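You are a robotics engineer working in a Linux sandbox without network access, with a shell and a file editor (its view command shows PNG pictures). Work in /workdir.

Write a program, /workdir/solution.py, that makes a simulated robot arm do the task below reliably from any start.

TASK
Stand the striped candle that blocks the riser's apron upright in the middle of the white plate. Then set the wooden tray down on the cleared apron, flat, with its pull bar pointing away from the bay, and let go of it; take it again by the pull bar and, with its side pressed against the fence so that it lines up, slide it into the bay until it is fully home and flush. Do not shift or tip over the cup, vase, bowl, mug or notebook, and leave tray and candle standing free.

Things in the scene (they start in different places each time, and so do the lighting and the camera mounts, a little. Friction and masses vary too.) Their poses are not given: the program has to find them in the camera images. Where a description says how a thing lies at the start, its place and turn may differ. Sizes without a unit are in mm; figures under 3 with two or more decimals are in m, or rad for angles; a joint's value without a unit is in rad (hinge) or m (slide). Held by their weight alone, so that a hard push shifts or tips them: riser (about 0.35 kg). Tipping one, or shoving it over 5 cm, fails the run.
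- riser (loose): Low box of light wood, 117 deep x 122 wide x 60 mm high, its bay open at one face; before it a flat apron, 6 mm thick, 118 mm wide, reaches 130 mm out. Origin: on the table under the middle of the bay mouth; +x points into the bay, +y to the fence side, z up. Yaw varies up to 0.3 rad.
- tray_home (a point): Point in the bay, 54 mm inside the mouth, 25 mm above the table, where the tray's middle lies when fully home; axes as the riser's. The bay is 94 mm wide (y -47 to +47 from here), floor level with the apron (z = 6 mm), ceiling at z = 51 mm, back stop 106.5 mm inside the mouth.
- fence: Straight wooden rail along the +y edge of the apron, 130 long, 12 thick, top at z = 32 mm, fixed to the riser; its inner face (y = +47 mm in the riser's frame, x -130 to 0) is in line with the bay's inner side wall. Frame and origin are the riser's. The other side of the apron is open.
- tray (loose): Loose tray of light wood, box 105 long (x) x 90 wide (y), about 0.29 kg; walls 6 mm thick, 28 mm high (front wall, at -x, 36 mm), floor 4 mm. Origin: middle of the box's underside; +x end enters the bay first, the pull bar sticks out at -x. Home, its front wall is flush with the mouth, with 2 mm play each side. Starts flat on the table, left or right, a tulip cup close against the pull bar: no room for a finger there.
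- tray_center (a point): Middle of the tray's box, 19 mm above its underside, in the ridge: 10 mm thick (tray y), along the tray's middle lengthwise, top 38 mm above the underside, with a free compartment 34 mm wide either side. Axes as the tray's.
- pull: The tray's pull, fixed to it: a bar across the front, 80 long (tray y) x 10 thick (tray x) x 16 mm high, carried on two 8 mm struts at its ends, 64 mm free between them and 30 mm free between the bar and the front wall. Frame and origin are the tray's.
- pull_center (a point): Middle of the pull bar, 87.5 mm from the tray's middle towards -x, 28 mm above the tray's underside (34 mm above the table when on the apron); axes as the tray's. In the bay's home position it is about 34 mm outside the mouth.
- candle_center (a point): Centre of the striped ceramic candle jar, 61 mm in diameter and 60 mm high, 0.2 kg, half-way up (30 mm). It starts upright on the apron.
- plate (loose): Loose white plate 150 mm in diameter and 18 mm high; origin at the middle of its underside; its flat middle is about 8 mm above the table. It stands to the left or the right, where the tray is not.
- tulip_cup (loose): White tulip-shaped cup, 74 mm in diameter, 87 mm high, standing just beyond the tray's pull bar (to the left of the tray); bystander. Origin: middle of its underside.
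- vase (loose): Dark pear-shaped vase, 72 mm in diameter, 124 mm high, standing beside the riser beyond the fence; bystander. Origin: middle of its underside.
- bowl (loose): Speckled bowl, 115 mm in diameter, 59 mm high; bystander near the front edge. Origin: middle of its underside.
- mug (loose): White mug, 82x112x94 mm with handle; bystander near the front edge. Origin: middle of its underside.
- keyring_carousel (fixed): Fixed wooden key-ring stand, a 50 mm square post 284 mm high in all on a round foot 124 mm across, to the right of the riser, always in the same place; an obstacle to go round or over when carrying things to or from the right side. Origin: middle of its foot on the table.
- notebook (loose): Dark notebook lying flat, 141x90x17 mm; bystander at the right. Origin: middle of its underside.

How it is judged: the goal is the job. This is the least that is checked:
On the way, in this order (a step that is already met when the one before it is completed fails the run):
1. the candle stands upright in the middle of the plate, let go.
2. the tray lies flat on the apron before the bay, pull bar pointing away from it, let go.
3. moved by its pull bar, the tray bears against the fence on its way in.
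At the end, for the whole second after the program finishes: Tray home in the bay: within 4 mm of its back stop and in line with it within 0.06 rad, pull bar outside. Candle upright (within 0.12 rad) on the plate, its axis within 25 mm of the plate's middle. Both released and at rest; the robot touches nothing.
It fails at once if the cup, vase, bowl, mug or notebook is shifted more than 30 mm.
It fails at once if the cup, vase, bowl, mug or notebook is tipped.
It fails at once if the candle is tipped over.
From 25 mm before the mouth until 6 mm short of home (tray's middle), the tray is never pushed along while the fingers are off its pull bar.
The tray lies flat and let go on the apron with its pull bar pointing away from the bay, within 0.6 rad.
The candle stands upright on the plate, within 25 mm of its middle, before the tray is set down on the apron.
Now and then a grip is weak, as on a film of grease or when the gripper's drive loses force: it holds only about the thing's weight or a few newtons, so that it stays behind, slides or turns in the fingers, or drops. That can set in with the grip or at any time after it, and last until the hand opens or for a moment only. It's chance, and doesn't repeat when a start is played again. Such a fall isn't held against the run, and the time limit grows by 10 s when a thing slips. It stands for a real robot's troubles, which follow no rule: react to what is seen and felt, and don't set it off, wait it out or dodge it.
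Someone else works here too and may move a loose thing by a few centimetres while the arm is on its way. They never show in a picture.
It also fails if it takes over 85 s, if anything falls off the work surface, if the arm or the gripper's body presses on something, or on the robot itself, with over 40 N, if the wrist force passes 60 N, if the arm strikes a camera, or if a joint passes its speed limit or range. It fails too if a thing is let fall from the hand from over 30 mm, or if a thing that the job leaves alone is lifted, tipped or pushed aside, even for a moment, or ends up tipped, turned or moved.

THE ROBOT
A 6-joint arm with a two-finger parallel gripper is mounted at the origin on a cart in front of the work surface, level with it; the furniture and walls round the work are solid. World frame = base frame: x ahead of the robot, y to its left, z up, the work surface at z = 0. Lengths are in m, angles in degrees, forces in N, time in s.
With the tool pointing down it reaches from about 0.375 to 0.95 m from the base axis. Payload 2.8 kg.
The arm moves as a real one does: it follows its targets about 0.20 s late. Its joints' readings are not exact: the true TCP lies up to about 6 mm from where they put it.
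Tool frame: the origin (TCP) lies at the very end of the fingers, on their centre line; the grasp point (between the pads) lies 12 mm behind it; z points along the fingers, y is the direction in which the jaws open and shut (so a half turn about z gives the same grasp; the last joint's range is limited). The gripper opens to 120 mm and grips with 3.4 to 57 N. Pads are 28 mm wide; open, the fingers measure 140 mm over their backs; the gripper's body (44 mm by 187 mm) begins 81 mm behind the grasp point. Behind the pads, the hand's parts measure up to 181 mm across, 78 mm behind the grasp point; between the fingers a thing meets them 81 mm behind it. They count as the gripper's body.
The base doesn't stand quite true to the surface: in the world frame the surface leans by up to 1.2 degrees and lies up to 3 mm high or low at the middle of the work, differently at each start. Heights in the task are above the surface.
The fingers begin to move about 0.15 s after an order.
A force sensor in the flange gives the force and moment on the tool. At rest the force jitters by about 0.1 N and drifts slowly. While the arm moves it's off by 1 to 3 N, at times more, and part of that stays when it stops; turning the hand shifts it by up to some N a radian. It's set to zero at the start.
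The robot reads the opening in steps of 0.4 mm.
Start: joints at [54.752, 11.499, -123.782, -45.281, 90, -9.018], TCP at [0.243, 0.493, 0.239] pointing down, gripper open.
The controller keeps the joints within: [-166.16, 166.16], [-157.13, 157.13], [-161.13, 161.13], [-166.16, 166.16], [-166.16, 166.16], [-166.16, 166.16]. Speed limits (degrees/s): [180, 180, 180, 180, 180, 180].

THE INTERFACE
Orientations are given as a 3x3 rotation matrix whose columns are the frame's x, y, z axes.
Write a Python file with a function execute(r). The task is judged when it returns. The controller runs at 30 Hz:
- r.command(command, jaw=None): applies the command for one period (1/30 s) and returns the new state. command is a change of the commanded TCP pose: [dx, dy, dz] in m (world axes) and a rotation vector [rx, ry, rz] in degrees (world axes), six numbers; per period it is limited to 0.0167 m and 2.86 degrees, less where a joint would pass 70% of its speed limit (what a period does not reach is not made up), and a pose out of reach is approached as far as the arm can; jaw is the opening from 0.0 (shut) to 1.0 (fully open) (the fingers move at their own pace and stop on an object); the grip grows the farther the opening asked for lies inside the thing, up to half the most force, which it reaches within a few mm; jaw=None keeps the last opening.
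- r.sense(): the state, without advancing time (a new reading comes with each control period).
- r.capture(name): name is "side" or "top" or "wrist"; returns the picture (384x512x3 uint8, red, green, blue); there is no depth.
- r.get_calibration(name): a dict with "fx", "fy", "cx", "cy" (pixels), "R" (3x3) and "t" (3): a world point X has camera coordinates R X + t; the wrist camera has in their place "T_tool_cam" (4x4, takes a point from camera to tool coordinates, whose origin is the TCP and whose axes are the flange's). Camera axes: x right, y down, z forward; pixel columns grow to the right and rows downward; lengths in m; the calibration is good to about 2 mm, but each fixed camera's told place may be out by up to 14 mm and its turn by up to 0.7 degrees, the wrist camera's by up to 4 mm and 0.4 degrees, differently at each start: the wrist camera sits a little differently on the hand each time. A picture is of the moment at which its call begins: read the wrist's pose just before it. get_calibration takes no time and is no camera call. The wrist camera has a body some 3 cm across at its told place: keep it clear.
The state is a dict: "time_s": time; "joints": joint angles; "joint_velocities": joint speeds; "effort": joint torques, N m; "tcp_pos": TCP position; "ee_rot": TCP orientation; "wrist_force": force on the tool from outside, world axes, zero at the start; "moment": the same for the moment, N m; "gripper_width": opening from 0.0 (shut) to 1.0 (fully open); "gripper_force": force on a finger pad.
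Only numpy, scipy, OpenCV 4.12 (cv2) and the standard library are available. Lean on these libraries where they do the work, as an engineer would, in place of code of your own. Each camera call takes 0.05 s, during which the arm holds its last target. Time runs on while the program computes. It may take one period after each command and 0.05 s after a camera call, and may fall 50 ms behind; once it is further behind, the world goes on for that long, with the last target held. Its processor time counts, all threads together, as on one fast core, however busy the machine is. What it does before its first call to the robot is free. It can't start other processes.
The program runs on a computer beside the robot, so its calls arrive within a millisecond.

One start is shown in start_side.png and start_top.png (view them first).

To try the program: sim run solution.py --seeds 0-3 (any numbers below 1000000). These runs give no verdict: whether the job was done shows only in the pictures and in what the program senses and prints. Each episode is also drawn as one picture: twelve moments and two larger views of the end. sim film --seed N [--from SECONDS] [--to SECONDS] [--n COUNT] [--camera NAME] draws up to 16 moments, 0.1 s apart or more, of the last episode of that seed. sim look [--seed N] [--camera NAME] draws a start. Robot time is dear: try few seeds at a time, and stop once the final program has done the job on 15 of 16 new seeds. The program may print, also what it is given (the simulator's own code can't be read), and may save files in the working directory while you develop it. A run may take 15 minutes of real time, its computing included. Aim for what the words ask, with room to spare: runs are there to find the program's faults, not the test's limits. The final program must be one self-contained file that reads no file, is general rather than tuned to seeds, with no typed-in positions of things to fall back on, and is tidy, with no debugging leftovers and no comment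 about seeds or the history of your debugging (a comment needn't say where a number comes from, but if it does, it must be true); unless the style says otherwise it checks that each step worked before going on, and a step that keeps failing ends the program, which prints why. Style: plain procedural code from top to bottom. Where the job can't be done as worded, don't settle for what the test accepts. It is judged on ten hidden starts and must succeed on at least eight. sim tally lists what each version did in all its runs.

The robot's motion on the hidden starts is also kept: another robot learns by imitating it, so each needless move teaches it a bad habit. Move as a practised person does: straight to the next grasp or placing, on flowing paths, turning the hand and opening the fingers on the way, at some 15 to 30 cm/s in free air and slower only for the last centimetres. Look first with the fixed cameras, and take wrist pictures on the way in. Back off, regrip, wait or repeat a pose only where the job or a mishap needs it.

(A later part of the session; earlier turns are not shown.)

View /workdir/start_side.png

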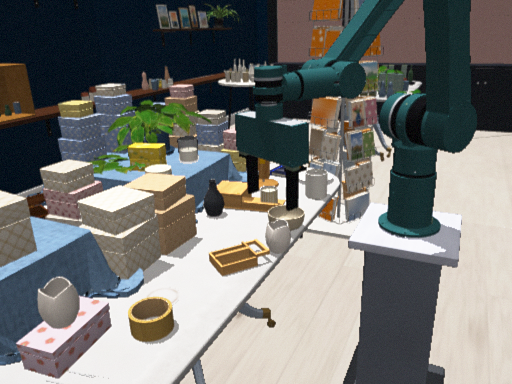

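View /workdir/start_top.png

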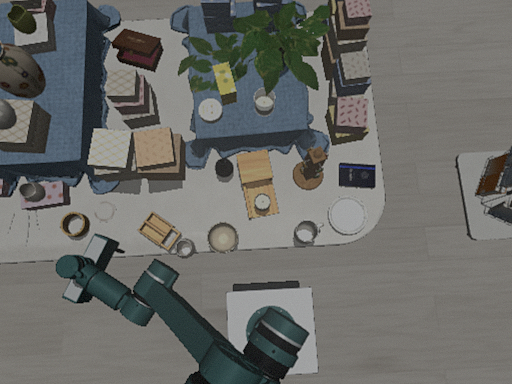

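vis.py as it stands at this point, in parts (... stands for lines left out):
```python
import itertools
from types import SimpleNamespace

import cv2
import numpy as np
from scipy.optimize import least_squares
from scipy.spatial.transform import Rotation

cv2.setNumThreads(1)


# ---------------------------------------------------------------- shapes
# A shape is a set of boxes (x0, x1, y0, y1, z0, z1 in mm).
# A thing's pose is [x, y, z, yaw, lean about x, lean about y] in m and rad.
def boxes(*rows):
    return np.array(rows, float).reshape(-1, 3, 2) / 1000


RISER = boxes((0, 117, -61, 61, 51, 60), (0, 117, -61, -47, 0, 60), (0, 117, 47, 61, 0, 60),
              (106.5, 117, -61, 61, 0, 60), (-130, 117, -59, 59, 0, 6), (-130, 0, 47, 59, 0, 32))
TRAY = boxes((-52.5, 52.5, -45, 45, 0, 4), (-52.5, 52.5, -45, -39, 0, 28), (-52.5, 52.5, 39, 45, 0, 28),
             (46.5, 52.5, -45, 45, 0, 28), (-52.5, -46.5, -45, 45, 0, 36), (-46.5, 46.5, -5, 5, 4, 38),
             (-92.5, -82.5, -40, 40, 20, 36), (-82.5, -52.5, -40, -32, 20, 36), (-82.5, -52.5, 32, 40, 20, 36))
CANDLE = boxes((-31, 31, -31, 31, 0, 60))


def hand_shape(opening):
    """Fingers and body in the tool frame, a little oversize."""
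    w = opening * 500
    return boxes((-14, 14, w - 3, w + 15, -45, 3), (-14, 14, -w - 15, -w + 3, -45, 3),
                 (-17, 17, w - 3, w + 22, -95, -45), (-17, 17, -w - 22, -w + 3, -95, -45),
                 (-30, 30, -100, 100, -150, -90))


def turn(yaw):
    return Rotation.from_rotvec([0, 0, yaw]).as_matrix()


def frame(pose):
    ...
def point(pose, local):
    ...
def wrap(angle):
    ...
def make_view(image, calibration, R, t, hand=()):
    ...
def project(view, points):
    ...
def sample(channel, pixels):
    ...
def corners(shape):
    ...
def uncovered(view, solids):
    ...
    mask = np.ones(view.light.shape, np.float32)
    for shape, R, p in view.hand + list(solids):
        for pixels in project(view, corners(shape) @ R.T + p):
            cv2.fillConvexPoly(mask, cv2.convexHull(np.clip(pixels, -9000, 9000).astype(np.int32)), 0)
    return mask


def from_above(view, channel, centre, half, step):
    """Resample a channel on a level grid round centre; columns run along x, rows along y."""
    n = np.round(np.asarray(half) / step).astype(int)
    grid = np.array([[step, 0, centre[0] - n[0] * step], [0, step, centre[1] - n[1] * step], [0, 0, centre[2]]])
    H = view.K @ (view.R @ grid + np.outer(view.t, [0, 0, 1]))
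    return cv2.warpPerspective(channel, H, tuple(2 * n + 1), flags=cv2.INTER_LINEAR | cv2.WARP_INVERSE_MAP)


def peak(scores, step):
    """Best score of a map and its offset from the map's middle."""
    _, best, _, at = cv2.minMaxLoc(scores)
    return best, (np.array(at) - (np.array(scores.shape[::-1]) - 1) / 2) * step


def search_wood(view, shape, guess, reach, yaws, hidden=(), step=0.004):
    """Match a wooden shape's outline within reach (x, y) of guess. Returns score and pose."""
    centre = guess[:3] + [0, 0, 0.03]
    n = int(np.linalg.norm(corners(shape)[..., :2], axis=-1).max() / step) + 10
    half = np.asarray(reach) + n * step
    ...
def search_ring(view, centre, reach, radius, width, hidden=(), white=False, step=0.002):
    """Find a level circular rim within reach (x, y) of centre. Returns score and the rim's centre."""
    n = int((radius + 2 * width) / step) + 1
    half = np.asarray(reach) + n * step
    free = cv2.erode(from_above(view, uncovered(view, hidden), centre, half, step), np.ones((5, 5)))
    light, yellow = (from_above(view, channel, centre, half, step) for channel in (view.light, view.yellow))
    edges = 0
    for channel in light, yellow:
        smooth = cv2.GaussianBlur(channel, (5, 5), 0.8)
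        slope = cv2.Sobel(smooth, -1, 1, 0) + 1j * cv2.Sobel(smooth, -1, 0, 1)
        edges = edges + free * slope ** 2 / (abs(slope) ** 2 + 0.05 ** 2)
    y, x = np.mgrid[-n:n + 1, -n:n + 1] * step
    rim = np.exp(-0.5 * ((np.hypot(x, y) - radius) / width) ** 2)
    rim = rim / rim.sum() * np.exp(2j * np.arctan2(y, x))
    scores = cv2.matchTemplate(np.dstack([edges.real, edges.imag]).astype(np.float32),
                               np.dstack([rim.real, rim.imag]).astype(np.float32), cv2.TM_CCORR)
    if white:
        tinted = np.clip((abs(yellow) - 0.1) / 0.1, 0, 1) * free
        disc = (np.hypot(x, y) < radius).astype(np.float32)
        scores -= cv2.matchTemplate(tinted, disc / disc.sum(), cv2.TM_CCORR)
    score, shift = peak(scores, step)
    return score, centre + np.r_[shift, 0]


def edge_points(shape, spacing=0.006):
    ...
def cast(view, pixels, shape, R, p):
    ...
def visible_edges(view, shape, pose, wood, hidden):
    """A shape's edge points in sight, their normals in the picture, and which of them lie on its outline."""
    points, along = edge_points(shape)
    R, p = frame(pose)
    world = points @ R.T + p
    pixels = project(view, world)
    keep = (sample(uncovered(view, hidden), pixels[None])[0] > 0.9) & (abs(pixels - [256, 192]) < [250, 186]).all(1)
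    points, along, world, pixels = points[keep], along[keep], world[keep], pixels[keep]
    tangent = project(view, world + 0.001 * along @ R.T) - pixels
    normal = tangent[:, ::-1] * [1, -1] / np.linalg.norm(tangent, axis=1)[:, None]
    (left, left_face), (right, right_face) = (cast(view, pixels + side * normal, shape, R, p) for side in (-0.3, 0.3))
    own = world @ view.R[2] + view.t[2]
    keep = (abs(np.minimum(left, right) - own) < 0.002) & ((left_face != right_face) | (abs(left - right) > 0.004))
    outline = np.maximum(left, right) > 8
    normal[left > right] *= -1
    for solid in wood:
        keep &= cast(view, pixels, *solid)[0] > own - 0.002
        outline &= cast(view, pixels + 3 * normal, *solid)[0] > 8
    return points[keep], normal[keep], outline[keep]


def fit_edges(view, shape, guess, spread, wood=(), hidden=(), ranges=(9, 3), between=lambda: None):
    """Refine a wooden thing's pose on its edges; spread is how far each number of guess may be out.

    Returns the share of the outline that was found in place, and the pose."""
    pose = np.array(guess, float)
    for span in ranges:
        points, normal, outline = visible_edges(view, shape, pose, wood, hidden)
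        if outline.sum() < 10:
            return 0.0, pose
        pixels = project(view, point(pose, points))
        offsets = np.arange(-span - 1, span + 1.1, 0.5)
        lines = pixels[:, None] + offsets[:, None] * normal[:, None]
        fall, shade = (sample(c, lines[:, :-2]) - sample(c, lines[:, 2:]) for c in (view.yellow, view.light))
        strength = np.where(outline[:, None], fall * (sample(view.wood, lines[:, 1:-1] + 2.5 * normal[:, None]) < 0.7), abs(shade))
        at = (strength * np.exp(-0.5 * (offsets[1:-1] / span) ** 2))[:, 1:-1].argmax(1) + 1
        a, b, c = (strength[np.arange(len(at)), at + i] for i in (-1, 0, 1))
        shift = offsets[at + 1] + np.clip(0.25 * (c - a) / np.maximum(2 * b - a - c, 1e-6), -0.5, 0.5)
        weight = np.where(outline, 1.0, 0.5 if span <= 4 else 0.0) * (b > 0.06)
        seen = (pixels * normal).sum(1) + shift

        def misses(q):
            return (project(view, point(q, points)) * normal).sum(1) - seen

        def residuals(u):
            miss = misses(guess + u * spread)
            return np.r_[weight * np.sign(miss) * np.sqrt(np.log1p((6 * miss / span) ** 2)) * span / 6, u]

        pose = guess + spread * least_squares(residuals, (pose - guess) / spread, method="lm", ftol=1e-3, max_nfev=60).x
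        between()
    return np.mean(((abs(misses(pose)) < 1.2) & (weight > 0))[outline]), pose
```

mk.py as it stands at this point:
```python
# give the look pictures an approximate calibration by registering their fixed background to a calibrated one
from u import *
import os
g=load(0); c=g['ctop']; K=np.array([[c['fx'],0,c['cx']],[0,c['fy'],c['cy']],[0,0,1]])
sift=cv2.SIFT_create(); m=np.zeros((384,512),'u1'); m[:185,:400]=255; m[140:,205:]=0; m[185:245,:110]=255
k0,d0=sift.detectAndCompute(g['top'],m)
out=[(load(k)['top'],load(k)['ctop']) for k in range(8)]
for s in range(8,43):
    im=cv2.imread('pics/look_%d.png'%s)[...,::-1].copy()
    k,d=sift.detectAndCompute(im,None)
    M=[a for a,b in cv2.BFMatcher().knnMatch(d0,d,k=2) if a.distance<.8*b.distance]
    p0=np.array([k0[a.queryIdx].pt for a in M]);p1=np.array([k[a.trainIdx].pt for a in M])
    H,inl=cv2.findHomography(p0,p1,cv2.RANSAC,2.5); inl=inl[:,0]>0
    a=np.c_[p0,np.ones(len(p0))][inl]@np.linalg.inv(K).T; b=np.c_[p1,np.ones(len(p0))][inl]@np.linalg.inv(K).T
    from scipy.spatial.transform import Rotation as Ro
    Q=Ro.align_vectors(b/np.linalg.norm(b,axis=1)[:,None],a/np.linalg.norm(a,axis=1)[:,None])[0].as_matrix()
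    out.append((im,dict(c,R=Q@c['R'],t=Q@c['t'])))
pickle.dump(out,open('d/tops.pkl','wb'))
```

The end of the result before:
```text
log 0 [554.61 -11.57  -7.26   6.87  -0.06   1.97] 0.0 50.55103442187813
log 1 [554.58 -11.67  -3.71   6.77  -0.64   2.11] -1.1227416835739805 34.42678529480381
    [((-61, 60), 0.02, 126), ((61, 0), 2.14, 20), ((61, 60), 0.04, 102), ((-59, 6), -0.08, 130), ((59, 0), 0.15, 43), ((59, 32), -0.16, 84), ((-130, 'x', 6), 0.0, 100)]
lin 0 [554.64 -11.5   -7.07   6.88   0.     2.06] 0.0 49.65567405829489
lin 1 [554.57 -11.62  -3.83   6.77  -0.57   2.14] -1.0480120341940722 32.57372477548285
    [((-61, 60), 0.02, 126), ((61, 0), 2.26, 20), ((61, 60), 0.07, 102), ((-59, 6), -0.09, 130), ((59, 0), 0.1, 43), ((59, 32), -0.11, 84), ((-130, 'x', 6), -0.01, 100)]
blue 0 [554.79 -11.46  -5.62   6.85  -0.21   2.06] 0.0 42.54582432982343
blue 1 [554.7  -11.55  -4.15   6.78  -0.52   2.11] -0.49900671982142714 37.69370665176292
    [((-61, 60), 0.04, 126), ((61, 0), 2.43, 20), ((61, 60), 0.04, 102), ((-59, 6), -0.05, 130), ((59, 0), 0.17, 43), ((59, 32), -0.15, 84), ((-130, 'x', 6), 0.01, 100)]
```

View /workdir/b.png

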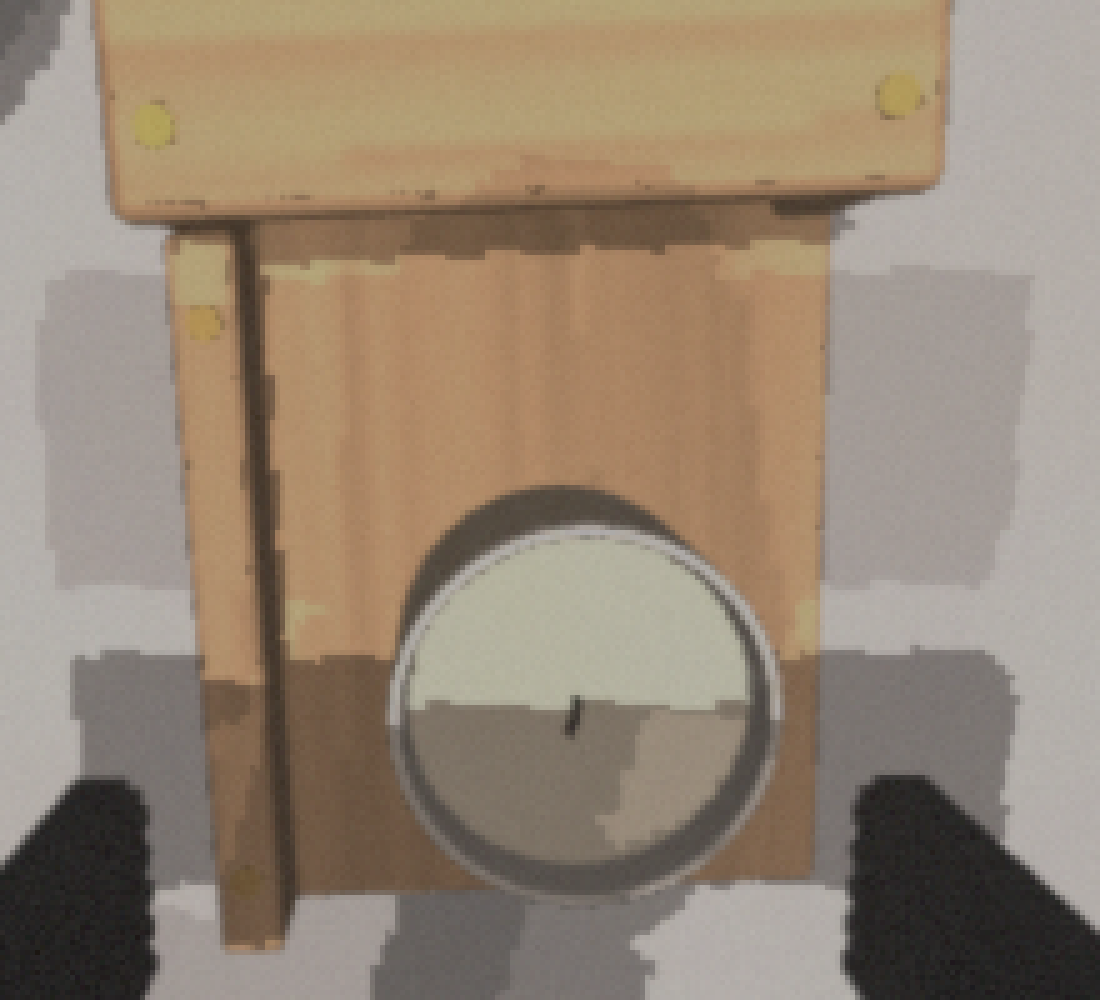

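```bash
cd /workdir; python3 - <<'E'
s=open('vis.py').read()
s=s[:s.index('def fit_edges')]
s='''"""Stand the candle on the plate, set the tray on the apron and slide it home along the fence.

The overhead camera finds the things; wrist pictures taken on the way in measure them exactly.
Moves are overlapped in one plan of per-period steps, so that the hand flows from one into the next.
"""
'''+s
s=s.replace('''CANDLE = boxes((-31, 31, -31, 31, 0, 60))
''','''CANDLE = boxes((-31, 31, -22, 22, 0, 60), (-22, 22, -31, 31, 0, 60))

CANDLE_HEIGHT = 0.060
CANDLE_RIM = 0.0294                     # radius of the jar's bright rim
PLATE_RING = 0.0638                     # radius of the blue line on the plate
PLATE_DIP = 0.006                       # the plate's middle lies this far below that line
APRON_TOP = 0.006
FENCE_FACE = 0.047
TRAY_HALF_WIDTH = 0.045
HOME_X = 0.054
RIDGE_GRASP = (-0.010, 0, 0.016)        # fingertips in the tray's frame, at its point of balance
PULL_GRASP = (-0.0875, 0, 0.016)
CANDLE_GRASP_DEPTH = 0.024              # fingertips below the rim, which keeps them above the fence

START_POSE = (0.243, 0.493, 0.239, np.radians(54.752 + 9.018))
ARM_OFFSET = 0.086                      # the TCP lies this far beside the arm's plane
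LAST_JOINT = np.radians(164)
FULL_OPENING = 0.120
RATE = 30
SPEED = 0.27
TURN_SPEED = np.radians(72)
CARRY_HEIGHT = 0.140                    # whatever hangs lowest clears the vase
STAND_ROOM = 0.070                      # kept free round the axis of the key-ring stand
HAND_DISCS = [(0.074, -0.006, 0.017), (0, 0.072, 0.026), (0, -0.072, 0.026)]    # camera and body from above
TRIES = 4


class Mishap(Exception):
    """A step did not work out and has to be tried again."""
''')
s=s.replace('''boxes((-14, 14, w - 3, w + 15, -45, 3), (-14, 14, -w - 15, -w + 3, -45, 3),
                 (-17, 17, w - 3, w + 22, -95, -45), (-17, 17, -w - 22, -w + 3, -95, -45),
                 (-30, 30, -100, 100, -150, -90))''','''boxes((-14, 16, w - 4, w + 16, -45, 4), (-14, 16, -w - 16, -w + 4, -45, 4),
                 (-17, 17, w - 3, w + 22, -95, -45), (-17, 17, -w - 22, -w + 3, -95, -45),
                 (-26, 26, -100, 100, -150, -92))''')
s=s.replace('''    return Rotation.from_rotvec([0, 0, yaw]).as_matrix()''','''    return cv2.Rodrigues(np.array([0.0, 0.0, yaw]))[0]''')
s=s.replace('''def peak(scores, step):
    """Best score of a map and its offset from the map's middle."""
    _, best, _, at = cv2.minMaxLoc(scores)
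    return best, (np.array(at) - (np.array(scores.shape[::-1]) - 1) / 2) * step
''','''def peak(scores, step):
    """Best score of a map and its offset from the map's middle; among equals the nearest wins."""
    y, x = ((np.arange(n) - (n - 1) / 2) * step for n in scores.shape)
    _, best, _, (column, row) = cv2.minMaxLoc(scores - 0.15 * np.hypot(x, y[:, None]))
    return best, np.array([x[column], y[row]])
''')
s=s.replace('''        tinted = np.clip((abs(yellow) - 0.1) / 0.1, 0, 1) * free
''','''        tinted = np.maximum(np.clip((abs(yellow) - 0.1) / 0.1, 0, 1), light < np.median(light) - 1) * free
''')
s+='''def crest(strength, offsets):
    """Place and height of the best response on each search line, nearer ones preferred."""
    at = (strength * np.exp(-0.5 * (offsets / offsets[-1]) ** 2))[:, 1:-1].argmax(1) + 1
    a, b, c = (strength[np.arange(len(at)), at + i] for i in (-1, 0, 1))
    return offsets[at] + np.clip(0.25 * (c - a) / np.maximum(2 * b - a - c, 1e-6), -0.5, 0.5), b


def solve_pose(view, points, normal, seen, weight, scale, pose, guess, spread):
    """Robust pose that puts points on the edges seen; spread is how far guess may be out. Also the misses."""
    def misses(u):
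        return (project(view, point(guess + u * spread, points)) * normal).sum(1) - seen

    def residuals(u):
        miss = misses(u)
        return np.r_[weight * scale * np.sign(miss) * np.sqrt(np.log1p((miss / scale) ** 2)), u]

    u = least_squares(residuals, (pose - guess) / spread, method="lm", ftol=1e-3, max_nfev=60).x
    return guess + u * spread, misses(u)


def fit_edges(arm, view, shape, guess, spread, wood=(), hidden=(), spans=(8, 4, 2)):
    """Refine a wooden thing's pose on its edges, with other wood or hiding solids in the picture.

    Returns the share of its edges found in place, and the pose."""
    pose = guess
    for span in spans:
        points, normal, outline = visible_edges(view, shape, pose, wood, hidden)
        if len(points) < 25:
            return 0.0, guess
        pixels = project(view, point(pose, points))
        offsets = np.arange(-span, span + 0.1, 0.5)
        lines, across = pixels[:, None] + offsets[:, None] * normal[:, None], 0.5 * normal[:, None]
        fall, shade = (sample(c, lines - across) - sample(c, lines + across) for c in (view.yellow, view.light))
        fall *= sample(view.wood, lines + 5 * across) < 0.7
        shift, strength = crest(np.where(outline[:, None], fall, abs(shade)), offsets)
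        seen = (pixels * normal).sum(1) + shift + 0.8 * outline        # rounded edges show a little inside
        weight = np.where(outline, 1.0, 0.6 if span <= 4 else 0.3) * (strength > 0.05)
        pose, misses = solve_pose(view, points, normal, seen, weight, max(span / 6, 0.5), pose, guess, spread)
        step(arm)
    return np.average((abs(misses) < 1.3) & (weight > 0), weights=np.where(outline, 1.0, 0.3)), pose


def fit_ring(view, centre, radius, sign, hidden=(), spans=(6, 3)):
    """Refine the centre of a thin bright (sign 1) or dark (-1) circle. Returns the share found, and the centre."""
    angles = np.linspace(0, 2 * np.pi, 90, endpoint=False)
    circle = radius * np.c_[np.cos(angles), np.sin(angles), 0 * angles]
    free = uncovered(view, hidden)
    pose = guess = np.r_[centre, 0, 0, 0]
    for span in spans:
        points = circle[in_sight(free, project(view, point(pose, circle)))]
        if len(points) < 20:
            return 0.0, centre
        pixels = project(view, point(pose, points))
        normal = project(view, point(pose, 1.02 * points)) - pixels
        normal /= np.linalg.norm(normal, axis=1)[:, None]
        offsets = np.arange(-span, span + 0.1, 0.5)
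        inner, middle, outer = (sign * sample(view.light, pixels[:, None] + (offsets[:, None] + side) * normal[:, None])
                                for side in (-2.5, 0, 2.5))
        shift, strength = crest(middle - np.maximum(inner, outer), offsets)
        pose, misses = solve_pose(view, points, normal, (pixels * normal).sum(1) + shift, strength > 0.03, span / 5,
                                  pose, guess, np.array([0.02, 0.02, 0.02, 0.01, 0.02, 0.02]))
    return np.mean((abs(misses) < 1.2) & (strength > 0.03)), pose[:3]
'''
s=s.replace('''    keep = (sample(uncovered(view, hidden), pixels[None])[0] > 0.9) & (abs(pixels - [256, 192]) < [250, 186]).all(1)
''','''    keep = in_sight(uncovered(view, hidden), pixels)
''').replace('''def from_above(''','''def in_sight(free, pixels):
    middle = np.array(free.shape[::-1]) / 2
    return (sample(free, pixels[None])[0] > 0.9) & (abs(pixels - middle) < middle - 6).all(1)


def from_above(''').replace('from scipy.spatial.transform import Rotation\n','')
s+='''

def overhead_view(arm):
    c = arm.robot.get_calibration("top")
    return make_view(arm.robot.capture("top"), c, np.array(c["R"]), np.array(c["t"]))


def wrist_view(arm):
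    """A wrist picture; view.pose is the hand's [x, y, z, heading] at that moment."""
    state = arm.state = arm.robot.sense()
    image = arm.robot.capture("wrist")
    c = arm.robot.get_calibration("wrist")
    mount, tool, tcp = np.array(c["T_tool_cam"]), state["ee_rot"], state["tcp_pos"]
    R, pose = (tool @ mount[:3, :3]).T, hand_pose(arm)
    view = make_view(image, c, R, -R @ (tcp + tool @ mount[:3, 3]), [(hand_shape(opening(arm)), tool, tcp)])
    view.pose = pose
    step(arm)
    return view


def see_wood(arm, view, shape, guess, wood=(), hidden=(), reach=0.06, swing=0.3):
    """Pose of the riser or the tray, which may have been moved since guess; None if it is not made out."""
    count = int(swing / 0.1 + 0.5)
    yaws = guess[3] + 0.1 * np.arange(-count, count + 1)
    _, coarse = search_wood(view, shape, guess, (reach, reach), yaws, list(wood) + list(hidden))
    step(arm)
    stayed = np.linalg.norm(coarse[:2] - guess[:2]) < 0.007 and abs(coarse[3] - guess[3]) < 0.05
    share, pose = fit_edges(arm, view, shape, guess if stayed else coarse,
                            np.array([0.005, 0.005, 0.006, 0.05, 0.008, 0.008]), wood, hidden)
    return pose if share > 0.55 else None


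def see_candle(arm, view, guess, reach=0.06):
    """Middle of the upright candle's rim, or None."""
    _, coarse = search_ring(view, guess, (reach, reach), CANDLE_RIM, 0.0015, step=0.0015)
    step(arm)
    share, rim = fit_ring(view, coarse, CANDLE_RIM, 1)
    step(arm)
    return rim if share > 0.35 else None


def see_plate(arm, view, guess, hidden):
    """Middle of the plate's blue line, or None."""
    _, coarse = search_ring(view, guess, (0.06, 0.06), 0.069, 0.005, hidden, white=True)
    step(arm)
    share, ring = fit_ring(view, coarse, PLATE_RING, -1, hidden, spans=(7, 4, 2))
    step(arm)
    return ring if share > 0.5 else None


def survey(arm):
    """Find the riser, candle, tray, plate and key-ring stand from above, anywhere in the arm's work area."""
    view = overhead_view(arm)
    score, riser = search_wood(view, RISER, np.array([0.57, 0, 0, 0, 0, 0.0]), (0.14, 0.2), np.arange(-0.4, 0.41, 0.08))
    if score < 0.25:
        raise Mishap("the riser is not to be seen")
    _, candle = search_ring(view, point(riser, [-0.07, 0, APRON_TOP + CANDLE_HEIGHT]), (0.05, 0.05), CANDLE_RIM, 0.003)
    _, stand = search_ring(view, point(riser * [1, 1, 1, 0, 0, 0], [0, -0.23, 0.012]), (0.12, 0.14), 0.062, 0.003)
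    tray = survey_tray(view, riser)
    side = -1 if tray[1] > riser[1] else 1
    score, plate = search_ring(view, np.array([0.44, 0.34 * side, 0.014]), (0.13, 0.24), 0.071, 0.004, white=True)
    if score < 0.2:
        raise Mishap("the plate is not to be seen")
    return SimpleNamespace(riser=riser, candle=candle, tray=tray, plate=plate, stand=stand[:2])


def survey_tray(view, riser):
    hidden = [(RISER, *frame(riser))]
    _, rough = max((search_wood(view, TRAY, np.array([0.44, y, 0, 0, 0, 0]), (0.13, 0.26),
                                np.radians(np.arange(0, 360, 15)), hidden, step=0.005) for y in (-0.25, 0.35)),
                   key=lambda item: item[0])
    score, tray = search_wood(view, TRAY, rough, (0.012, 0.012), rough[3] + np.radians(np.arange(-10, 11, 2)),
                              hidden, step=0.002)
    if score < 0.25:
        raise Mishap("the tray is not to be seen")
    return tray


# ---------------------------------------------------------------- moving
# The hand always points down; its pose is [x, y, z, heading], heading being the way the tool's x axis points.

def opening(arm):
    return arm.state["gripper_width"] * FULL_OPENING


def hand_pose(arm):
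    """The hand's pose as the joints read it."""
    tool = arm.state["ee_rot"]
    return np.r_[arm.state["tcp_pos"], arm.pose[3] + wrap(np.arctan2(tool[1, 0], tool[0, 0]) - arm.pose[3])]


def planned(arm):
    return arm.pose + arm.plan.sum(0)


def force(arm, periods):
    return np.mean(arm.forces[-periods:], axis=0)


def step(arm):
    """Carry out one period of the plan, and notice if the thing in hand is gone."""
    move, arm.plan = arm.plan[:1].sum(0), arm.plan[1:]
    if arm.comply:
        move = move + arm.comply()
    arm.pose = arm.pose + move
    arm.state = arm.robot.command([*move[:3], 0, 0, np.degrees(move[3])], arm.jaw / FULL_OPENING)
    arm.forces.append(np.array(arm.state["wrist_force"]))
    if arm.held and opening(arm) < 0.6 * arm.held:
        raise Mishap("it slipped out of the fingers")


def run(arm, seconds_left=0.0):
    while len(arm.plan) > seconds_left * RATE:
        step(arm)


def wait(arm, seconds):
    for _ in range(round(seconds * RATE)):
        step(arm)


def ease(seconds, ramp):
    """Progress from 0 to 1 per period: speed up over ramp, cruise, slow down."""
    t = (np.arange(max(2, int(np.ceil(seconds * RATE)))) + 0.5) / RATE
    speed = np.sin(np.pi / 2 * np.minimum(np.minimum(t, t[::-1]) / ramp, 1)) ** 2
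    return np.r_[0, np.cumsum(speed) / speed.sum()]


def add_path(arm, path, delay=0):
    """Lay a path of poses over what is planned already, delay periods from now."""
    steps = np.diff(path, axis=0)
    plan = np.zeros((max(len(arm.plan), delay + len(steps)), 4))
    plan[:len(arm.plan)] = arm.plan
    plan[delay:delay + len(steps)] += steps
    arm.plan = plan


def glide(arm, change, speed, ramp=0.3, delay=0):
    cruise = max(np.linalg.norm(change[:3]) / speed, abs(change[3]) / TURN_SPEED)
    add_path(arm, np.outer(ease(cruise + ramp, ramp), change), delay)


def glide_to_height(arm, z, speed, ramp=0.3, delay=0):
    glide(arm, np.array([0, 0, z - planned(arm)[2], 0]), speed, ramp, delay)


def correct(arm, goal):
    """Bend the planned move so that it ends over goal. Returns the size of the change."""
    change = (goal - planned(arm)) * [1, 1, 0, 1]
    glide(arm, change, 0.12, 0.25)
    return np.linalg.norm(change[:2]) + 0.08 * abs(change[3])


def brake(arm):
    arm.plan = arm.plan[:6] * np.linspace(0.85, 0.1, 6)[:len(arm.plan), None]
    run(arm)


def stop_here(arm):
    """Drop the plan and pull the target back to where the lagging arm is."""
    arm.plan = np.clip((hand_pose(arm) - arm.pose) / 2, -0.016, 0.016) * np.array([[0, 0, 1, 0]] * 2)


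def within_turn(xy, heading):
    """The heading that the last joint can take at xy nearest to the given one, and by how much it misses."""
    straight = np.arctan2(xy[1], xy[0]) - np.arcsin(ARM_OFFSET / np.hypot(xy[0], xy[1]))
    wanted = wrap(heading - straight)
    return straight + np.clip(wanted, -LAST_JOINT, LAST_JOINT), max(abs(wanted) - LAST_JOINT, 0)


def room(stand, path, discs):
    """Distance from the stand's axis to the hand's outline at each pose of path."""
    x, y, radius = np.transpose(discs)
    centres = (path[:, :1] + 1j * path[:, 1:2]) + (x + 1j * y) * np.exp(1j * path[:, 3:])
    return (abs(centres - complex(*stand)) - radius).min(1)


def route(start, goal, stand, discs):
    """The quickest path that keeps clear of the stand: straight if it can be, else bowed towards the robot."""
    needed = min(STAND_ROOM, *(room(stand, np.array([start, goal]), discs) - 0.003))
    change, options = goal - start, []
    for bow, (begin, end) in itertools.product(np.arange(0, 0.11, 0.02), ((0, 1), (0, 0.65), (0.35, 1))):
        length = np.hypot(np.linalg.norm(change[:3]), 2.3 * bow)
        seconds = max(length / SPEED + 0.45, (abs(change[3]) / TURN_SPEED + 0.3) / (end - begin))
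        s = ease(seconds, 0.45)
        path = start + np.outer(s, change)
        path[:, 0] -= 4 * bow * s * (1 - s)
        turning = ease(seconds * (end - begin), 0.3)
        path[:, 3] = start[3] + change[3] * np.interp(np.linspace(0, 1, len(s)), np.linspace(begin, end, len(turning)), turning)
        too_near = max(needed - room(stand, path, discs).min(), 0) + max(0.375 - np.hypot(path[:, 0], path[:, 1]).min(), 0)
        options.append((seconds + bow + 200 * too_near, path))
    return min(options, key=lambda item: item[0])[1]


def rise(arm, floor, hang):
    """Start lifting whatever hangs below the fingertips to carrying height."""
    if planned(arm)[2] < floor + hang + CARRY_HEIGHT - 0.005:
        glide_to_height(arm, floor + hang + CARRY_HEIGHT, 0.2)


def approach(arm, scene, goal, aim, hover, hang=0.0, discs=HAND_DISCS):
    """Go over the bystanders to hover above goal, while aim(view) corrects goal from two wrist pictures.

    Returns the corrected goal, with the hand still coming down."""
    floor = scene.riser[2]
    rise(arm, floor, hang)
    while arm.pose[2] < floor + hang + 0.085:
        step(arm)
    if np.linalg.norm(goal[:2] - planned(arm)[:2]) + 0.05 * abs(goal[3] - planned(arm)[3]) > 0.004:
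        add_path(arm, route(planned(arm), np.r_[goal[:2], floor + hang + CARRY_HEIGHT, goal[3]], scene.stand, discs))
    run(arm, 0.6)
    early = aim(wrist_view(arm))
    if early is not None:
        goal = early
        correct(arm, goal)
    run(arm, 0.35)
    glide_to_height(arm, goal[2] + hover, 0.16)
    run(arm, 0.3)
    late = aim(wrist_view(arm))
    if late is None and early is None:
        raise Mishap("it is not where it was last seen")
    if late is not None:
        goal = late
        if correct(arm, goal) > 0.006:
            run(arm, 0.15)
    return goal


def reach_in(arm, z):
    """Bring the open fingers down round a thing, giving up if they land on something."""
    glide_to_height(arm, z, 0.1, 0.25)
    rest = force(arm, 10)[2]
    while len(arm.plan):
        step(arm)
        if force(arm, 2)[2] - rest > 7:
            stop_here(arm)
            raise Mishap("the fingers landed on something")


def grip(arm, thickness):
    """Close on a thing and check that it is there and firmly held."""
    arm.jaw = 0.0
    wait(arm, 0.25)
    for _ in range(RATE):
        before = opening(arm)
        step(arm)
        if abs(opening(arm) - before) < 0.0003 and arm.state["gripper_force"] > 15:
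            break
    if abs(opening(arm) - thickness) > 0.005:
        raise Mishap(f"the fingers closed to {1000 * opening(arm):.0f} mm, not {1000 * thickness:.0f}")
    if arm.state["gripper_force"] <= 15:
        raise Mishap("the grip is weak")
    arm.held = thickness


def release(arm, width):
    arm.held, arm.jaw = 0.0, width
    for _ in range(RATE):
        step(arm)
        if opening(arm) > width - 0.008:
            break


def set_down(arm, z):
    """Lower the thing in hand, the last bit slowly, until it is felt to stand; z is where that is expected."""
    glide_to_height(arm, z + 0.010, 0.11, 0.25)
    glide_to_height(arm, z - 0.014, 0.02, 0.15, delay=max(len(arm.plan) - 7, 0))
    rest = force(arm, 10)[2]
    for _ in range(len(arm.plan) + 8):
        step(arm)
        if force(arm, 2)[2] - rest > 4:
            stop_here(arm)
            return
    

def carried(pose, hand_from, hand_to):
    """Where a thing's pose goes when the hand holding it moves."""
    angle = hand_to[3] - hand_from[3]
    spin = turn(angle)
    return np.r_[hand_to[:3] + spin @ (pose[:3] - hand_from[:3]), pose[3] + angle, spin[:2, :2] @ pose[4:]]


def hand_for(hand, pose, position, yaw):
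    """The hand pose that takes a held thing from pose to the given position and yaw."""
    angle = wrap(yaw - pose[3])
    return np.r_[position + turn(angle) @ (hand[:3] - pose[:3]), hand[3] + angle]


# ---------------------------------------------------------------- the job

def pick_candle(arm, scene):
    def grasp():
        return np.r_[scene.candle - [0, 0, CANDLE_GRASP_DEPTH], scene.riser[3]]

    def aim(view):
        rim = see_candle(arm, view, scene.candle)
        if rim is None:
            return None
        scene.candle = rim
        riser = see_wood(arm, view, RISER, scene.riser, hidden=[(CANDLE, np.eye(3), rim - [0, 0, CANDLE_HEIGHT])], swing=0.2)
        if riser is not None:
            scene.riser = riser
        return grasp()

    arm.jaw = 0.086
    goal = approach(arm, scene, grasp(), aim, hover=0.045)
    reach_in(arm, goal[2])
    grip(arm, 0.061)


def place_candle(arm, scene):
    hand = hand_pose(arm)
    base = np.r_[scene.candle - [0, 0, CANDLE_HEIGHT], hand[3], 0, 0]

    def over_plate():
        return hand_for(hand, base, scene.plate - [0, 0, PLATE_DIP], 0.1)

    def aim(view):
        nonlocal hand, base
        hand, base = view.pose, carried(base, hand, view.pose)
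        share, rim = fit_ring(view, base[:3] + [0, 0, CANDLE_HEIGHT], CANDLE_RIM, 1, spans=(12, 5, 3))
        if share > 0.5:
            base[:3] = rim - [0, 0, CANDLE_HEIGHT]
        ring = see_plate(arm, view, scene.plate, [(CANDLE, *frame(base))])
        if ring is None:
            return None
        scene.plate = ring
        return over_plate()

    goal = approach(arm, scene, over_plate(), aim, hover=0.045, hang=hand[2] - base[2])
    set_down(arm, goal[2])
    scene.candle = carried(base, hand, hand_pose(arm))[:3] + [0, 0, CANDLE_HEIGHT]
    release(arm, 0.082)
    rise(arm, scene.riser[2], 0)
    wait(arm, 0.3)
    rim = see_candle(arm, wrist_view(arm), scene.candle, reach=0.02)
    if rim is None or np.linalg.norm(rim[:2] - scene.plate[:2]) > 0.015:
        raise Mishap("the candle does not stand in the middle of the plate")


def pick_tray(arm, scene):
    """Take the tray by its ridge: camera towards its far end, unless the last joint or the stand forbids it."""
    def grasp(flip):
        tips = point(scene.tray, RIDGE_GRASP)
        heading, miss = within_turn(tips, scene.tray[3] + flip)
        return np.r_[tips, heading], miss

    def drawback(flip):
        goal, miss = grasp(flip)
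        return miss / np.radians(3) + max(0.055 - room(scene.stand, goal[None], HAND_DISCS)[0], 0) / 0.005 + (flip > 0)

    def aim(view):
        tray = see_wood(arm, view, TRAY, scene.tray, wood=[(RISER, *frame(scene.riser))])
        if tray is None:
            return None
        scene.tray = tray
        goal, miss = grasp(flip)
        if miss > np.radians(7) or abs(goal[3] - planned(arm)[3]) > np.pi:
            raise Mishap("the tray lies turned beyond the last joint's range")
        return goal

    flip = min((0, np.pi), key=drawback)
    arm.jaw = max(0.034, opening(arm) * (arm.pose[2] < 0.09))
    goal = approach(arm, scene, grasp(flip)[0], aim, hover=0.045, width=0.034)
    reach_in(arm, goal[2])
    grip(arm, 0.010)


def place_tray(arm, scene):
    """Set the tray on the apron just clear of fence and mouth, as squarely as the last joint allows."""
    hand, tray = hand_pose(arm), scene.tray
    outline = np.array([[x, y, 0] for x, w in ((0.0525, 0.045), (-0.0525, 0.045), (-0.08, 0.04)) for y in (-w, w)])

    def over_apron():
        square = hand_for(hand, tray, point(scene.riser, [-0.062, 0, 0]), scene.riser[3])
        heading = within_turn(square, square[3])[0]
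        if abs(wrap(heading - end_heading)) < 0.7 < abs(heading - end_heading):
            heading = within_turn(square, end_heading)[0]
        skew = wrap(heading - square[3])
        x, y, _ = (outline @ turn(skew).T).max(0)
        position = point(scene.riser, [-0.009 - x, FENCE_FACE - 0.007 - y, APRON_TOP])
        return np.r_[hand_for(hand, tray, position, scene.riser[3] + skew)[:3], heading]

    def follow_tray(view):
        nonlocal hand, tray
        hand, tray = view.pose, carried(tray, hand, view.pose)
        share, pose = fit_edges(arm, view, TRAY, tray, np.array([0.004, 0.004, 0.004, 0.03, 0.03, 0.03]),
                                wood=[(RISER, *frame(scene.riser))], spans=(10, 4, 2))
        if share > 0.5:
            tray = pose

    def aim(view):
        follow_tray(view)
        riser = see_wood(arm, view, RISER, scene.riser, hidden=[(TRAY, *frame(tray))], swing=0.2)
        if riser is not None:
            scene.riser = riser
        return over_apron()

    end_heading = np.nan
    goal = over_apron()
    end_heading = goal[3]
    hang = hand[2] - tray[2]
    x, y = turn(tray[3] - hand[3])[:2, 0]
    discs = HAND_DISCS + [(x * along - y * side, y * along + x * side, 0.025) for along in (-0.062, 0.042) for side in (-0.026, 0.026)]
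    goal = approach(arm, scene, goal, aim, hover=0.066, hang=hang, discs=discs)
    set_down(arm, goal[2])
    scene.tray = np.r_[carried(tray, hand, hand_pose(arm))[:4], scene.riser[4:]]
    release(arm, 0.028)


def see_tray_on_riser(arm, view, scene, slack):
    """Measure riser and tray in one picture; slack is how far they may be from where they are thought to be."""
    spread = np.array([slack, slack, slack, 5 * slack, 0.005, 0.005])
    spans = (8, 4, 2) if slack > 0.002 else (4, 2)
    riser_share, riser = fit_edges(arm, view, RISER, scene.riser, spread, wood=[(TRAY, *frame(scene.tray))], spans=spans)
    tray_share, tray = fit_edges(arm, view, TRAY, scene.tray, spread, wood=[(RISER, *frame(riser))], spans=spans)
    if min(riser_share, tray_share) < 0.45:
        raise Mishap("the tray is not seen where it should lie on the riser")
    scene.riser, scene.tray = riser, tray


def tray_in_riser(scene):
    """The tray's x, y, z and yaw in the riser's frame."""
    R, p = frame(scene.riser)
    return np.r_[(scene.tray[:3] - p) @ R, wrap(scene.tray[3] - scene.riser[3])]


def pick_pull(arm, scene):
    def grasp():
        heading = scene.tray[3] + side * np.pi / 2
        return np.r_[point(scene.tray, PULL_GRASP), arm.pose[3] + wrap(heading - arm.pose[3])]

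    side = 1 if arm.pose[3] > -np.pi / 2 else -1
    glide_to_height(arm, scene.riser[2] + 0.085, 0.15, 0.25)
    while arm.pose[2] < scene.riser[2] + 0.05:
        step(arm)
    glide(arm, (grasp() - planned(arm)) * [1, 1, 0, 1], 0.15)
    run(arm, 0.3)
    view = wrist_view(arm)
    glide_to_height(arm, grasp()[2] + 0.034, 0.1, 0.25)
    see_tray_on_riser(arm, view, scene, 0.004)
    x, y, z, yaw = tray_in_riser(scene)
    if abs(y) > 0.035 or abs(z - APRON_TOP) > 0.008 or abs(yaw) > 0.5:
        raise Mishap("the tray does not lie flat on the apron")
    if correct(arm, grasp()) > 0.006:
        run(arm, 0.15)
    reach_in(arm, grasp()[2])
    grip(arm, 0.010)


def slide_home(arm, scene):
    """Press the tray's side to the fence and push it along until it meets the back stop."""
    def measure():
        nonlocal hand
        view = wrist_view(arm)
        hand, scene.tray = view.pose, carried(scene.tray, hand, view.pose)
        see_tray_on_riser(arm, view, scene, 0.002)

    def along_fence(x):
        position = point(scene.riser, [x, FENCE_FACE - TRAY_HALF_WIDTH, tray_in_riser(scene)[2]])
        return hand_for(hand, scene.tray, position, scene.riser[3])

    def comply():
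        _, side, up = (force(arm, 4) - rest) @ axes
        return np.r_[axes @ [0, np.clip(0.002 * (1.5 + side), -0.004, 0.004), np.clip(0.001 * up, -0.005, 0.005)], 0] / RATE

    hand = hand_pose(arm)
    measure()
    rest, axes = force(arm, 6), turn(scene.riser[3])
    glide(arm, along_fence(min(tray_in_riser(scene)[0] + 0.003, 0.05)) - planned(arm), 0.03, 0.2)
    run(arm, 0.1)
    arm.comply = comply
    glide(arm, along_fence(HOME_X - 0.008) - planned(arm), 0.07)
    run(arm, 0.75)
    measure()
    ahead = axes[:, 0] * ((along_fence(HOME_X + 0.001) - planned(arm))[:3] @ axes[:, 0])
    glide(arm, np.r_[ahead, 0], 0.02, 0.15, delay=max(len(arm.plan) - 6, 0))
    run(arm)
    wait(arm, 0.2)
    arm.comply = None
    measure()


def execute(r):
    arm = SimpleNamespace(robot=r, state=r.sense(), pose=np.array(START_POSE), plan=np.zeros((0, 4)),
                          jaw=FULL_OPENING, held=0.0, forces=[np.zeros(3)], comply=None)
    scene = survey(arm)
    pick_candle(arm, scene)
    place_candle(arm, scene)
    pick_tray(arm, scene)
    place_tray(arm, scene)
    pick_pull(arm, scene)
    slide_home(arm, scene)
    release(arm, 0.024)
    glide_to_height(arm, scene.riser[2] + 0.1, 0.15)
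    run(arm)
    wait(arm, 0.2)
    see_tray_on_riser(arm, wrist_view(arm), scene, 0.002)
    print(tray_in_riser(scene))
'''
s=s.replace("    arm.jaw = max(0.034, opening(arm) * (arm.pose[2] < 0.09))\n","").replace("aim, hover=0.045, width=0.034)","aim, hover=0.045, jaw=0.034)")
s=s.replace("    arm.jaw = 0.086\n    goal = approach(arm, scene, grasp(), aim, hover=0.045)","    goal = approach(arm, scene, grasp(), aim, hover=0.045, jaw=0.086)")
s=s.replace("aim, hover, hang=0.0, discs","aim, hover, jaw=0.0, hang=0.0, discs").replace("""0.085:
        step(arm)
    if np""","""0.085:
        step(arm)
    arm.jaw = jaw
    if np""")
open('solution.py','w').write(s)
E
cat > wrap.py <<'E'


# ---- development recorder
import pickle, os, traceback
_exec=execute; _L=dict(ticks=[],pics=[],fits=[],ev=[]); _phase=['']
def _mm(p): return np.round(np.r_[np.array(p[:3])*1e3,np.degrees(p[3:])],1).tolist()
class _R:
    def __init__(s,r): s.r=r; s.cum=np.array(START_POSE)
    def sense(s): return s.r.sense()
    def get_calibration(s,n): return s.r.get_calibration(n)
    def capture(s,n):
        st=s.r.sense(); im=s.r.capture(n); _L['pics'].append((n,st,im,s.r.get_calibration(n),_phase[0])); return im
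    def command(s,c,j=None):
        st=s.r.command(c,j); s.cum=s.cum+[*c[:3],np.radians(c[5])]; _L['ticks'].append((s.cum,j,st,_phase[0])); return st
def _t(): return _L['ticks'][-1][2]['time_s'] if _L['ticks'] else 0
def _hook(name):
    f=globals()[name]
    def g(*a,**k):
        old=_phase[0]; _phase[0]=name
        _L['ev'].append((_t(),name))
        try: return f(*a,**k)
        finally: _phase[0]=old
    globals()[name]=g
for _n in 'pick_candle place_candle pick_tray place_tray pick_pull slide_home reach_in grip release set_down'.split(): _hook(_n)
_fe=fit_edges; _fr=fit_ring
def fit_edges(arm,view,shape,guess,spread,wood=(),hidden=(),**k):
    o=_fe(arm,view,shape,guess,spread,wood,hidden,**k); _L['fits'].append((len(_L['pics'])-1,'R' if shape is RISER else 'T',guess,o,wood,hidden,spread,k)); return o
def fit_ring(view,centre,radius,sign,hidden=(),**k):
    o=_fr(view,centre,radius,sign,hidden,**k); _L['fits'].append((len(_L['pics'])-1,'C' if sign>0 else 'P',centre,o,radius,hidden,None,k)); return o
def execute(r):
    try: _exec(_R(r))
    except Exception: print(traceback.format_exc()[-700:])
    k=len([f for f in os.listdir('d') if f.startswith('r')]); pickle.dump(_L,open('d/r%d.pkl'%k,'wb')); print('log',k)
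E
cat > go.sh <<'E'
cat solution.py wrap.py > dev.py; sim run dev.py --seeds $1
E
cat > an.py <<'E'
import sys,pickle,numpy as np,cv2
import solution as S
from solution import *
np.set_printoptions(suppress=True,precision=1,linewidth=220)
def mm(p): return np.r_[p[:3]*1e3,np.degrees(p[3:])]
def L(k): return pickle.load(open('d/r%s.pkl'%k,'rb'))
def mkview(pic):
    n,s,img,c,_=pic
    if n=='top': return make_view(img,c,c['R'],c['t'])
    T=c['T_tool_cam']; Rc=s['ee_rot']@T[:3,:3]; e=s['tcp_pos']+s['ee_rot']@T[:3,3]
    return make_view(img,c,Rc.T,-Rc.T@e,[(hand_shape(s['gripper_width']*.12),s['ee_rot'],s['tcp_pos'])])
def rel(r,t): return mm(tray_in_riser(SimpleNamespace(riser=r,tray=t)))
def fits(l):
    for i,k,g,(sh,p),*_ in l['fits']:
        pic=l['pics'][i]; ex=''
        if k=='R': r=p
        if k=='T' and pic[4] in('pick_pull','slide_home',''): ex=rel(r,p)
        print(i,'%.1f'%pic[1]['time_s'],pic[4][:10],'z%3d'%(pic[1]['tcp_pos'][2]*1e3),k,'%.2f'%sh,mm(p),'d',mm(p-g)[:4],ex)
def pics(l,sel=None,k=1,cols=4):
    O=[]
    for i,pic in enumerate(l['pics']):
        if sel and i not in sel: continue
        v=mkview(pic); I=cv2.resize(pic[2],None,fx=k,fy=k,interpolation=cv2.INTER_CUBIC)
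        for j,kind,g,(sh,p),w,h,*_ in l['fits']:
            if j!=i: continue
            if kind in 'RT':
                try: P,n,o=visible_edges(v,RISER if kind=='R' else TRAY,p,w,h); Q=project(v,point(p,P))
                except Exception: continue
            else: a=np.linspace(0,6.28,40); Q=project(v,p+w*np.c_[np.cos(a),np.sin(a),0*a]); o=a*0+1
            for q,oo in zip(Q,o): cv2.circle(I,tuple((((q+.5)*k-.5)*16).astype(int)),10 if k==1 else 16,{'R':(255,0,0),'T':(0,0,255)}.get(kind,(0,255,0)) if oo else {'R':(255,0,255),'T':(0,255,255)}[kind],-1,shift=4)
        cv2.putText(I,str(i),(5,20),0,.7,(255,255,0),2); O.append(I[:310*k])
    while len(O)%cols: O.append(O[0]*0)
    cv2.imwrite('a.png',np.vstack([np.hstack(O[i:i+cols]) for i in range(0,len(O),cols)])[...,::-1])
def ticks(l,t0,t1,n=1):
    for c,j,s,ph in [x for x in l['ticks'] if t0<=x[2]['time_s']<=t1][::n]:
        print('%.2f'%s['time_s'],ph[:9],mm(c),(s['tcp_pos']-c[:3])*1e3,'F',s['wrist_force'],'w%.1f g%.0f'%(s['gripper_width']*120,s['gripper_force']))
if __name__=='__main__':
    l=L(sys.argv[1]); print(' '.join('%s@%.1f'%(n,t) for t,n in l['ev'])); fits(l); pics(l)
E
cat > t4.py <<'E'
from an import *
import time,p1
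T=pickle.load(open('d/tops.pkl','rb'))
for s,(im,c) in enumerate(T):
    arm=SimpleNamespace(robot=SimpleNamespace(get_calibration=lambda n:c,capture=lambda n:im)); t=time.process_time()
    try: o=survey(arm)
    except Mishap as e: print(s,e); continue
    t=time.process_time()-t; ref=p1.top(im,c)
    print(s,mm(o.riser)[[0,1,3]],(o.riser[:2]-ref[0][1:3])*1e3,mm(o.tray)[[0,1,3]],(o.tray[:2]-ref[1][1:3])*1e3,round(np.degrees(wrap(o.tray[3]-ref[1][3]))),o.plate[:2]*1e3,(o.plate[:2]-ref[2][1:3])*1e3,(o.candle[:2]-ref[3][1:3])*1e3,o.stand*1e3,'%.2f'%t)
E
python3 t4.py
```

```text
0 [594.   28.    4.6] [0. 2.] [440. 414.  38.] [2. 0.] -2 [ 456. -280.] [-94.  74.] [-0.5 -0.5] [ 582. -182.] 0.47
1 [494.  124.   18.3] [-0.  2.] [ 382. -261.  176.] [0. 5.] -4 [402. 470.] [ 46. 244.] [-0.5 -0.5] [ 566. -160.] 0.16
2 [510.   60.    4.6] [ 0. -2.] [490. 468. 107.] [4. 2.] -3 [ 438. -314.] [-0. -4.] [-0.5  1.5] [ 578. -192.] 0.17
3 [586.   80.  -13.8] [0. 2.] [ 482. -310.  274.] [4. 0.] 4 [436. 352.] [16.  4.] [-0.5 -0.5] [ 590. -176.] 0.16
4 [542.   -8.    4.6] [-0. -2.] [ 569. -169.  144.] [167. 129.] 64 [442. 350.] [ 2. -4.] [-0.5 -2.5] [ 562. -174.] 0.16
5 [554.  -28.   -9.2] [ 4. -2.] [ 446. -310.   64.] [-4.  0.] 4 [494. 228.] [2. 2.] [ 1.5 -0.5] [ 572. -180.] 0.17
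6 [566.  104.   -4.6] [0. 2.] [ 446. -303.   49.] [ 0. -1.] -1 [394. 446.] [-6. -4.] [-0.5 -0.5] [ 580. -184.] 0.19
7 [590.   92.   -9.2] [0. 2.] [ 463. -332.   15.] [ 1. -2.] -5 [404. 458.] [2. 2.] [-0.5 -0.5] [ 584. -178.] 0.17
8 [586.  104.   13.8] [0. 2.] [ 381. -380.  266.] [ 3. -2.] 6 [474. 444.] [112. 214.] [ 1.5 -0.5] [ 582. -180.] 0.16
9 [578.   4.   0.] [ 0. -2.] [450. 385. 287.] [ 0. -1.] -3 [ 440. -356.] [-0. -2.] [-0.5 -0.5] [ 582. -180.] 0.16
10 [558.   32.   -4.6] [-0. -2.] [ 425. -128.   77.] [ 3. -2.] -3 [452. 432.] [0. 4.] [-0.5 -0.5] [ 590. -172.] 0.16
11 [586.  116.   -4.6] [0. 2.] [421. 385. 251.] [-1. -1.] 1 [ 414. -314.] [4. 0.] [-0.5 -0.5] [ 580. -182.] 0.16
12 [546.   28.  -13.8] [ 4. -2.] [ 448. -337.  124.] [-2. -3.] 4 [474. 408.] [-6. -4.] [-0.5 -0.5] [ 590. -170.] 0.17
13 [594.  -12.  -13.8] [0. 2.] [492. 373. 259.] [-2. -1.] -1 [ 452. -338.] [ 2. -2.] [-0.   0.1] [ 590. -172.] 0.16
14 [582.  44.   0.] [ 0. -2.] [446. 352. 249.] [ 0. -2.] -1 [ 470. -332.] [12. -6.] [-0.5 -0.5] [ 586. -178.] 0.16
15 [574.   76.  -18.3] [ 4. -2.] [415. 335. 208.] [1. 1.] -2 [ 446. -318.] [-0. -4.] [-0.5 -0.5] [ 588. -172.] 0.16
16 [538.   44.    4.6] [4. 2.] [ 390. -319.  199.] [ 0. -1.] -1 [504. 422.] [ 4. -4.] [-0.5 -0.5] [ 588. -174.] 0.18
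17 [554.   16.    4.6] [-0.  2.] [ 452. -295.   28.] [ 2. -1.] -2 [426. 444.] [-0.  0.] [-0.5 -0.5] [ 590. -172.] 0.17
18 [582.  40.   0.] [ 0. -2.] [450. 382. 285.] [4. 0.] 5 [ 434. -378.] [-0.  0.] [1.5 1.5] [ 582. -178.] 0.17
19 [582.   68.   -4.6] [0. 2.] [ 467. -342.  347.] [ 1. -4.] -3 [422. 356.] [-0. -8.] [-0.5  1.5] [ 588. -174.] 0.17
20 [518.   80.    9.2] [-0. -2.] [ 403. -280.   81.] [1. 2.] 1 [420. 442.] [ 46. 218.] [-0.5 -0.5] [ 586. -172.] 0.17
21 [566.   -4.   -9.2] [ 4. -2.] [432. 353. 283.] [ 2. -1.] 3 [ 412. -362.] [-0. -0.] [ 0.2 -0.9] [ 592. -172.] 0.16
22 [554.  -16.    4.6] [-0.  2.] [ 428. -380.  281.] [-2. -2.] 1 [434. 444.] [ 82. 232.] [ 1.5 -0.5] [ 584. -180.] 0.17
23 [562.   52.   -9.2] [ 0. -2.] [ 436. -280.   81.] [-2. -2.] 1 [450. 408.] [0. 0.] [-0.5  1.5] [ 586. -176.] 0.17
24 [562.   28.    4.6] [4. 2.] [502. 432. 332.] [0. 2.] 2 [ 430. -300.] [-0. -2.] [-0.5 -0.5] [ 590. -174.] 0.16
25 [570.  84.   0.] [-4.  2.] [403. 439. 202.] [1. 1.] 2 [ 428. -284.] [-8. -2.] [-0.5 -0.5] [ 590. -174.] 0.17
26 [578.   44.   -4.6] [ 0. -2.] [445. 520.  92.] [-1.  2.] 2 [ 436. -352.] [-0.  2.] [ 1.5 -0.5] [ 586. -176.] 0.17
27 [582.  -16.   -9.2] [ 4. -2.] [443. 493. 126.] [ 1. -1.] -4 [ 432. -366.] [-0. -0.] [-0.5  1.5] [ 586. -176.] 0.16
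28 [542.   40.    4.6] [-0.  2.] [416. 350. 279.] [-2.  0.] -1 [ 412. -314.] [-0. -4.] [ 1.5 -0.5] [ 582. -178.] 0.17
29 [570.   68.   13.8] [-4. -2.] [ 441. -255.  341.] [-1.  3.] 1 [468. 360.] [2. 2.] [-0.5 -0.5] [ 584. -178.] 0.16
30 [522.   56.   -4.6] [ 4. -2.] [ 459. -379.   11.] [ 1. -1.] 1 [438. 358.] [2. 2.] [-0.5 -0.5] [ 586. -174.] 0.16
31 [594.   76.    9.2] [ 0. -2.] [490. 340. 315.] [ 0. -2.] -5 [ 488. -328.] [ 2. -6.] [-0.5 -0.5] [ 586. -176.] 0.18
32 [498.  -16.    4.6] [-0. -2.] [470. 552.  68.] [4. 2.] -2 [ 398. -382.] [0. 0.] [1.5 1.5] [ 582. -178.] 0.16
33 [582.   -8.   -9.2] [0. 2.] [ 458. -263.  349.] [ 0. -1.] -1 [434. 390.] [2. 0.] [-0.5 -0.5] [ 586. -172.] 0.16
34 [518.   12.    4.6] [-0.  2.] [ 385. -313.  118.] [-1.  1.] -2 [466. 436.] [4. 4.] [ 1.5 -0.5] [ 582. -178.] 0.17
35 [602.   76.    9.2] [-4. -2.] [478. 345. 270.] [0. 3.] 0 [ 424. -294.] [-0. -2.] [-2.5 -0.5] [ 586. -176.] 0.16
36 [574.   40.    4.6] [ 0. -2.] [ 470. -385.  272.] [0. 1.] 2 [450. 388.] [0. 2.] [3.5 1.5] [ 586. -174.] 0.17
37 [550.  -12.    9.2] [4. 2.] [475. 346. 309.] [1. 0.] -1 [ 404. -342.] [ 2. -0.] [-0.5 -0.5] [ 586. -176.] 0.17
38 [562.   12.   13.8] [4. 2.] [ 385. -318.  129.] [-1.  0.] -1 [458. 430.] [2. 0.] [ 1.5 -0.5] [ 584. -176.] 0.17
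39 [578.   -8.  -13.8] [0. 2.] [405. 391. 156.] [-1.  1.] -4 [ 400. -322.] [ 6. -6.] [ 1.5 -0.5] [ 586. -176.] 0.17
40 [594.    0.    4.6] [ 0. -2.] [ 457. -247.   28.] [-1. -1.] -2 [500. 444.] [-2.  4.] [-0.5 -0.5] [ 586. -180.] 0.16
41 [594.   76.  -13.8] [ 0. -2.] [ 405. -265.   90.] [-1.  1.] 0 [414. 430.] [ 68. 214.] [-0.5 -0.5] [ 580. -180.] 0.16
42 [574.   40.    4.6] [ 0. -2.] [ 470. -385.  272.] [0. 1.] 2 [450. 388.] [0. 2.] [3.5 1.5] [ 586. -174.] 0.15
```

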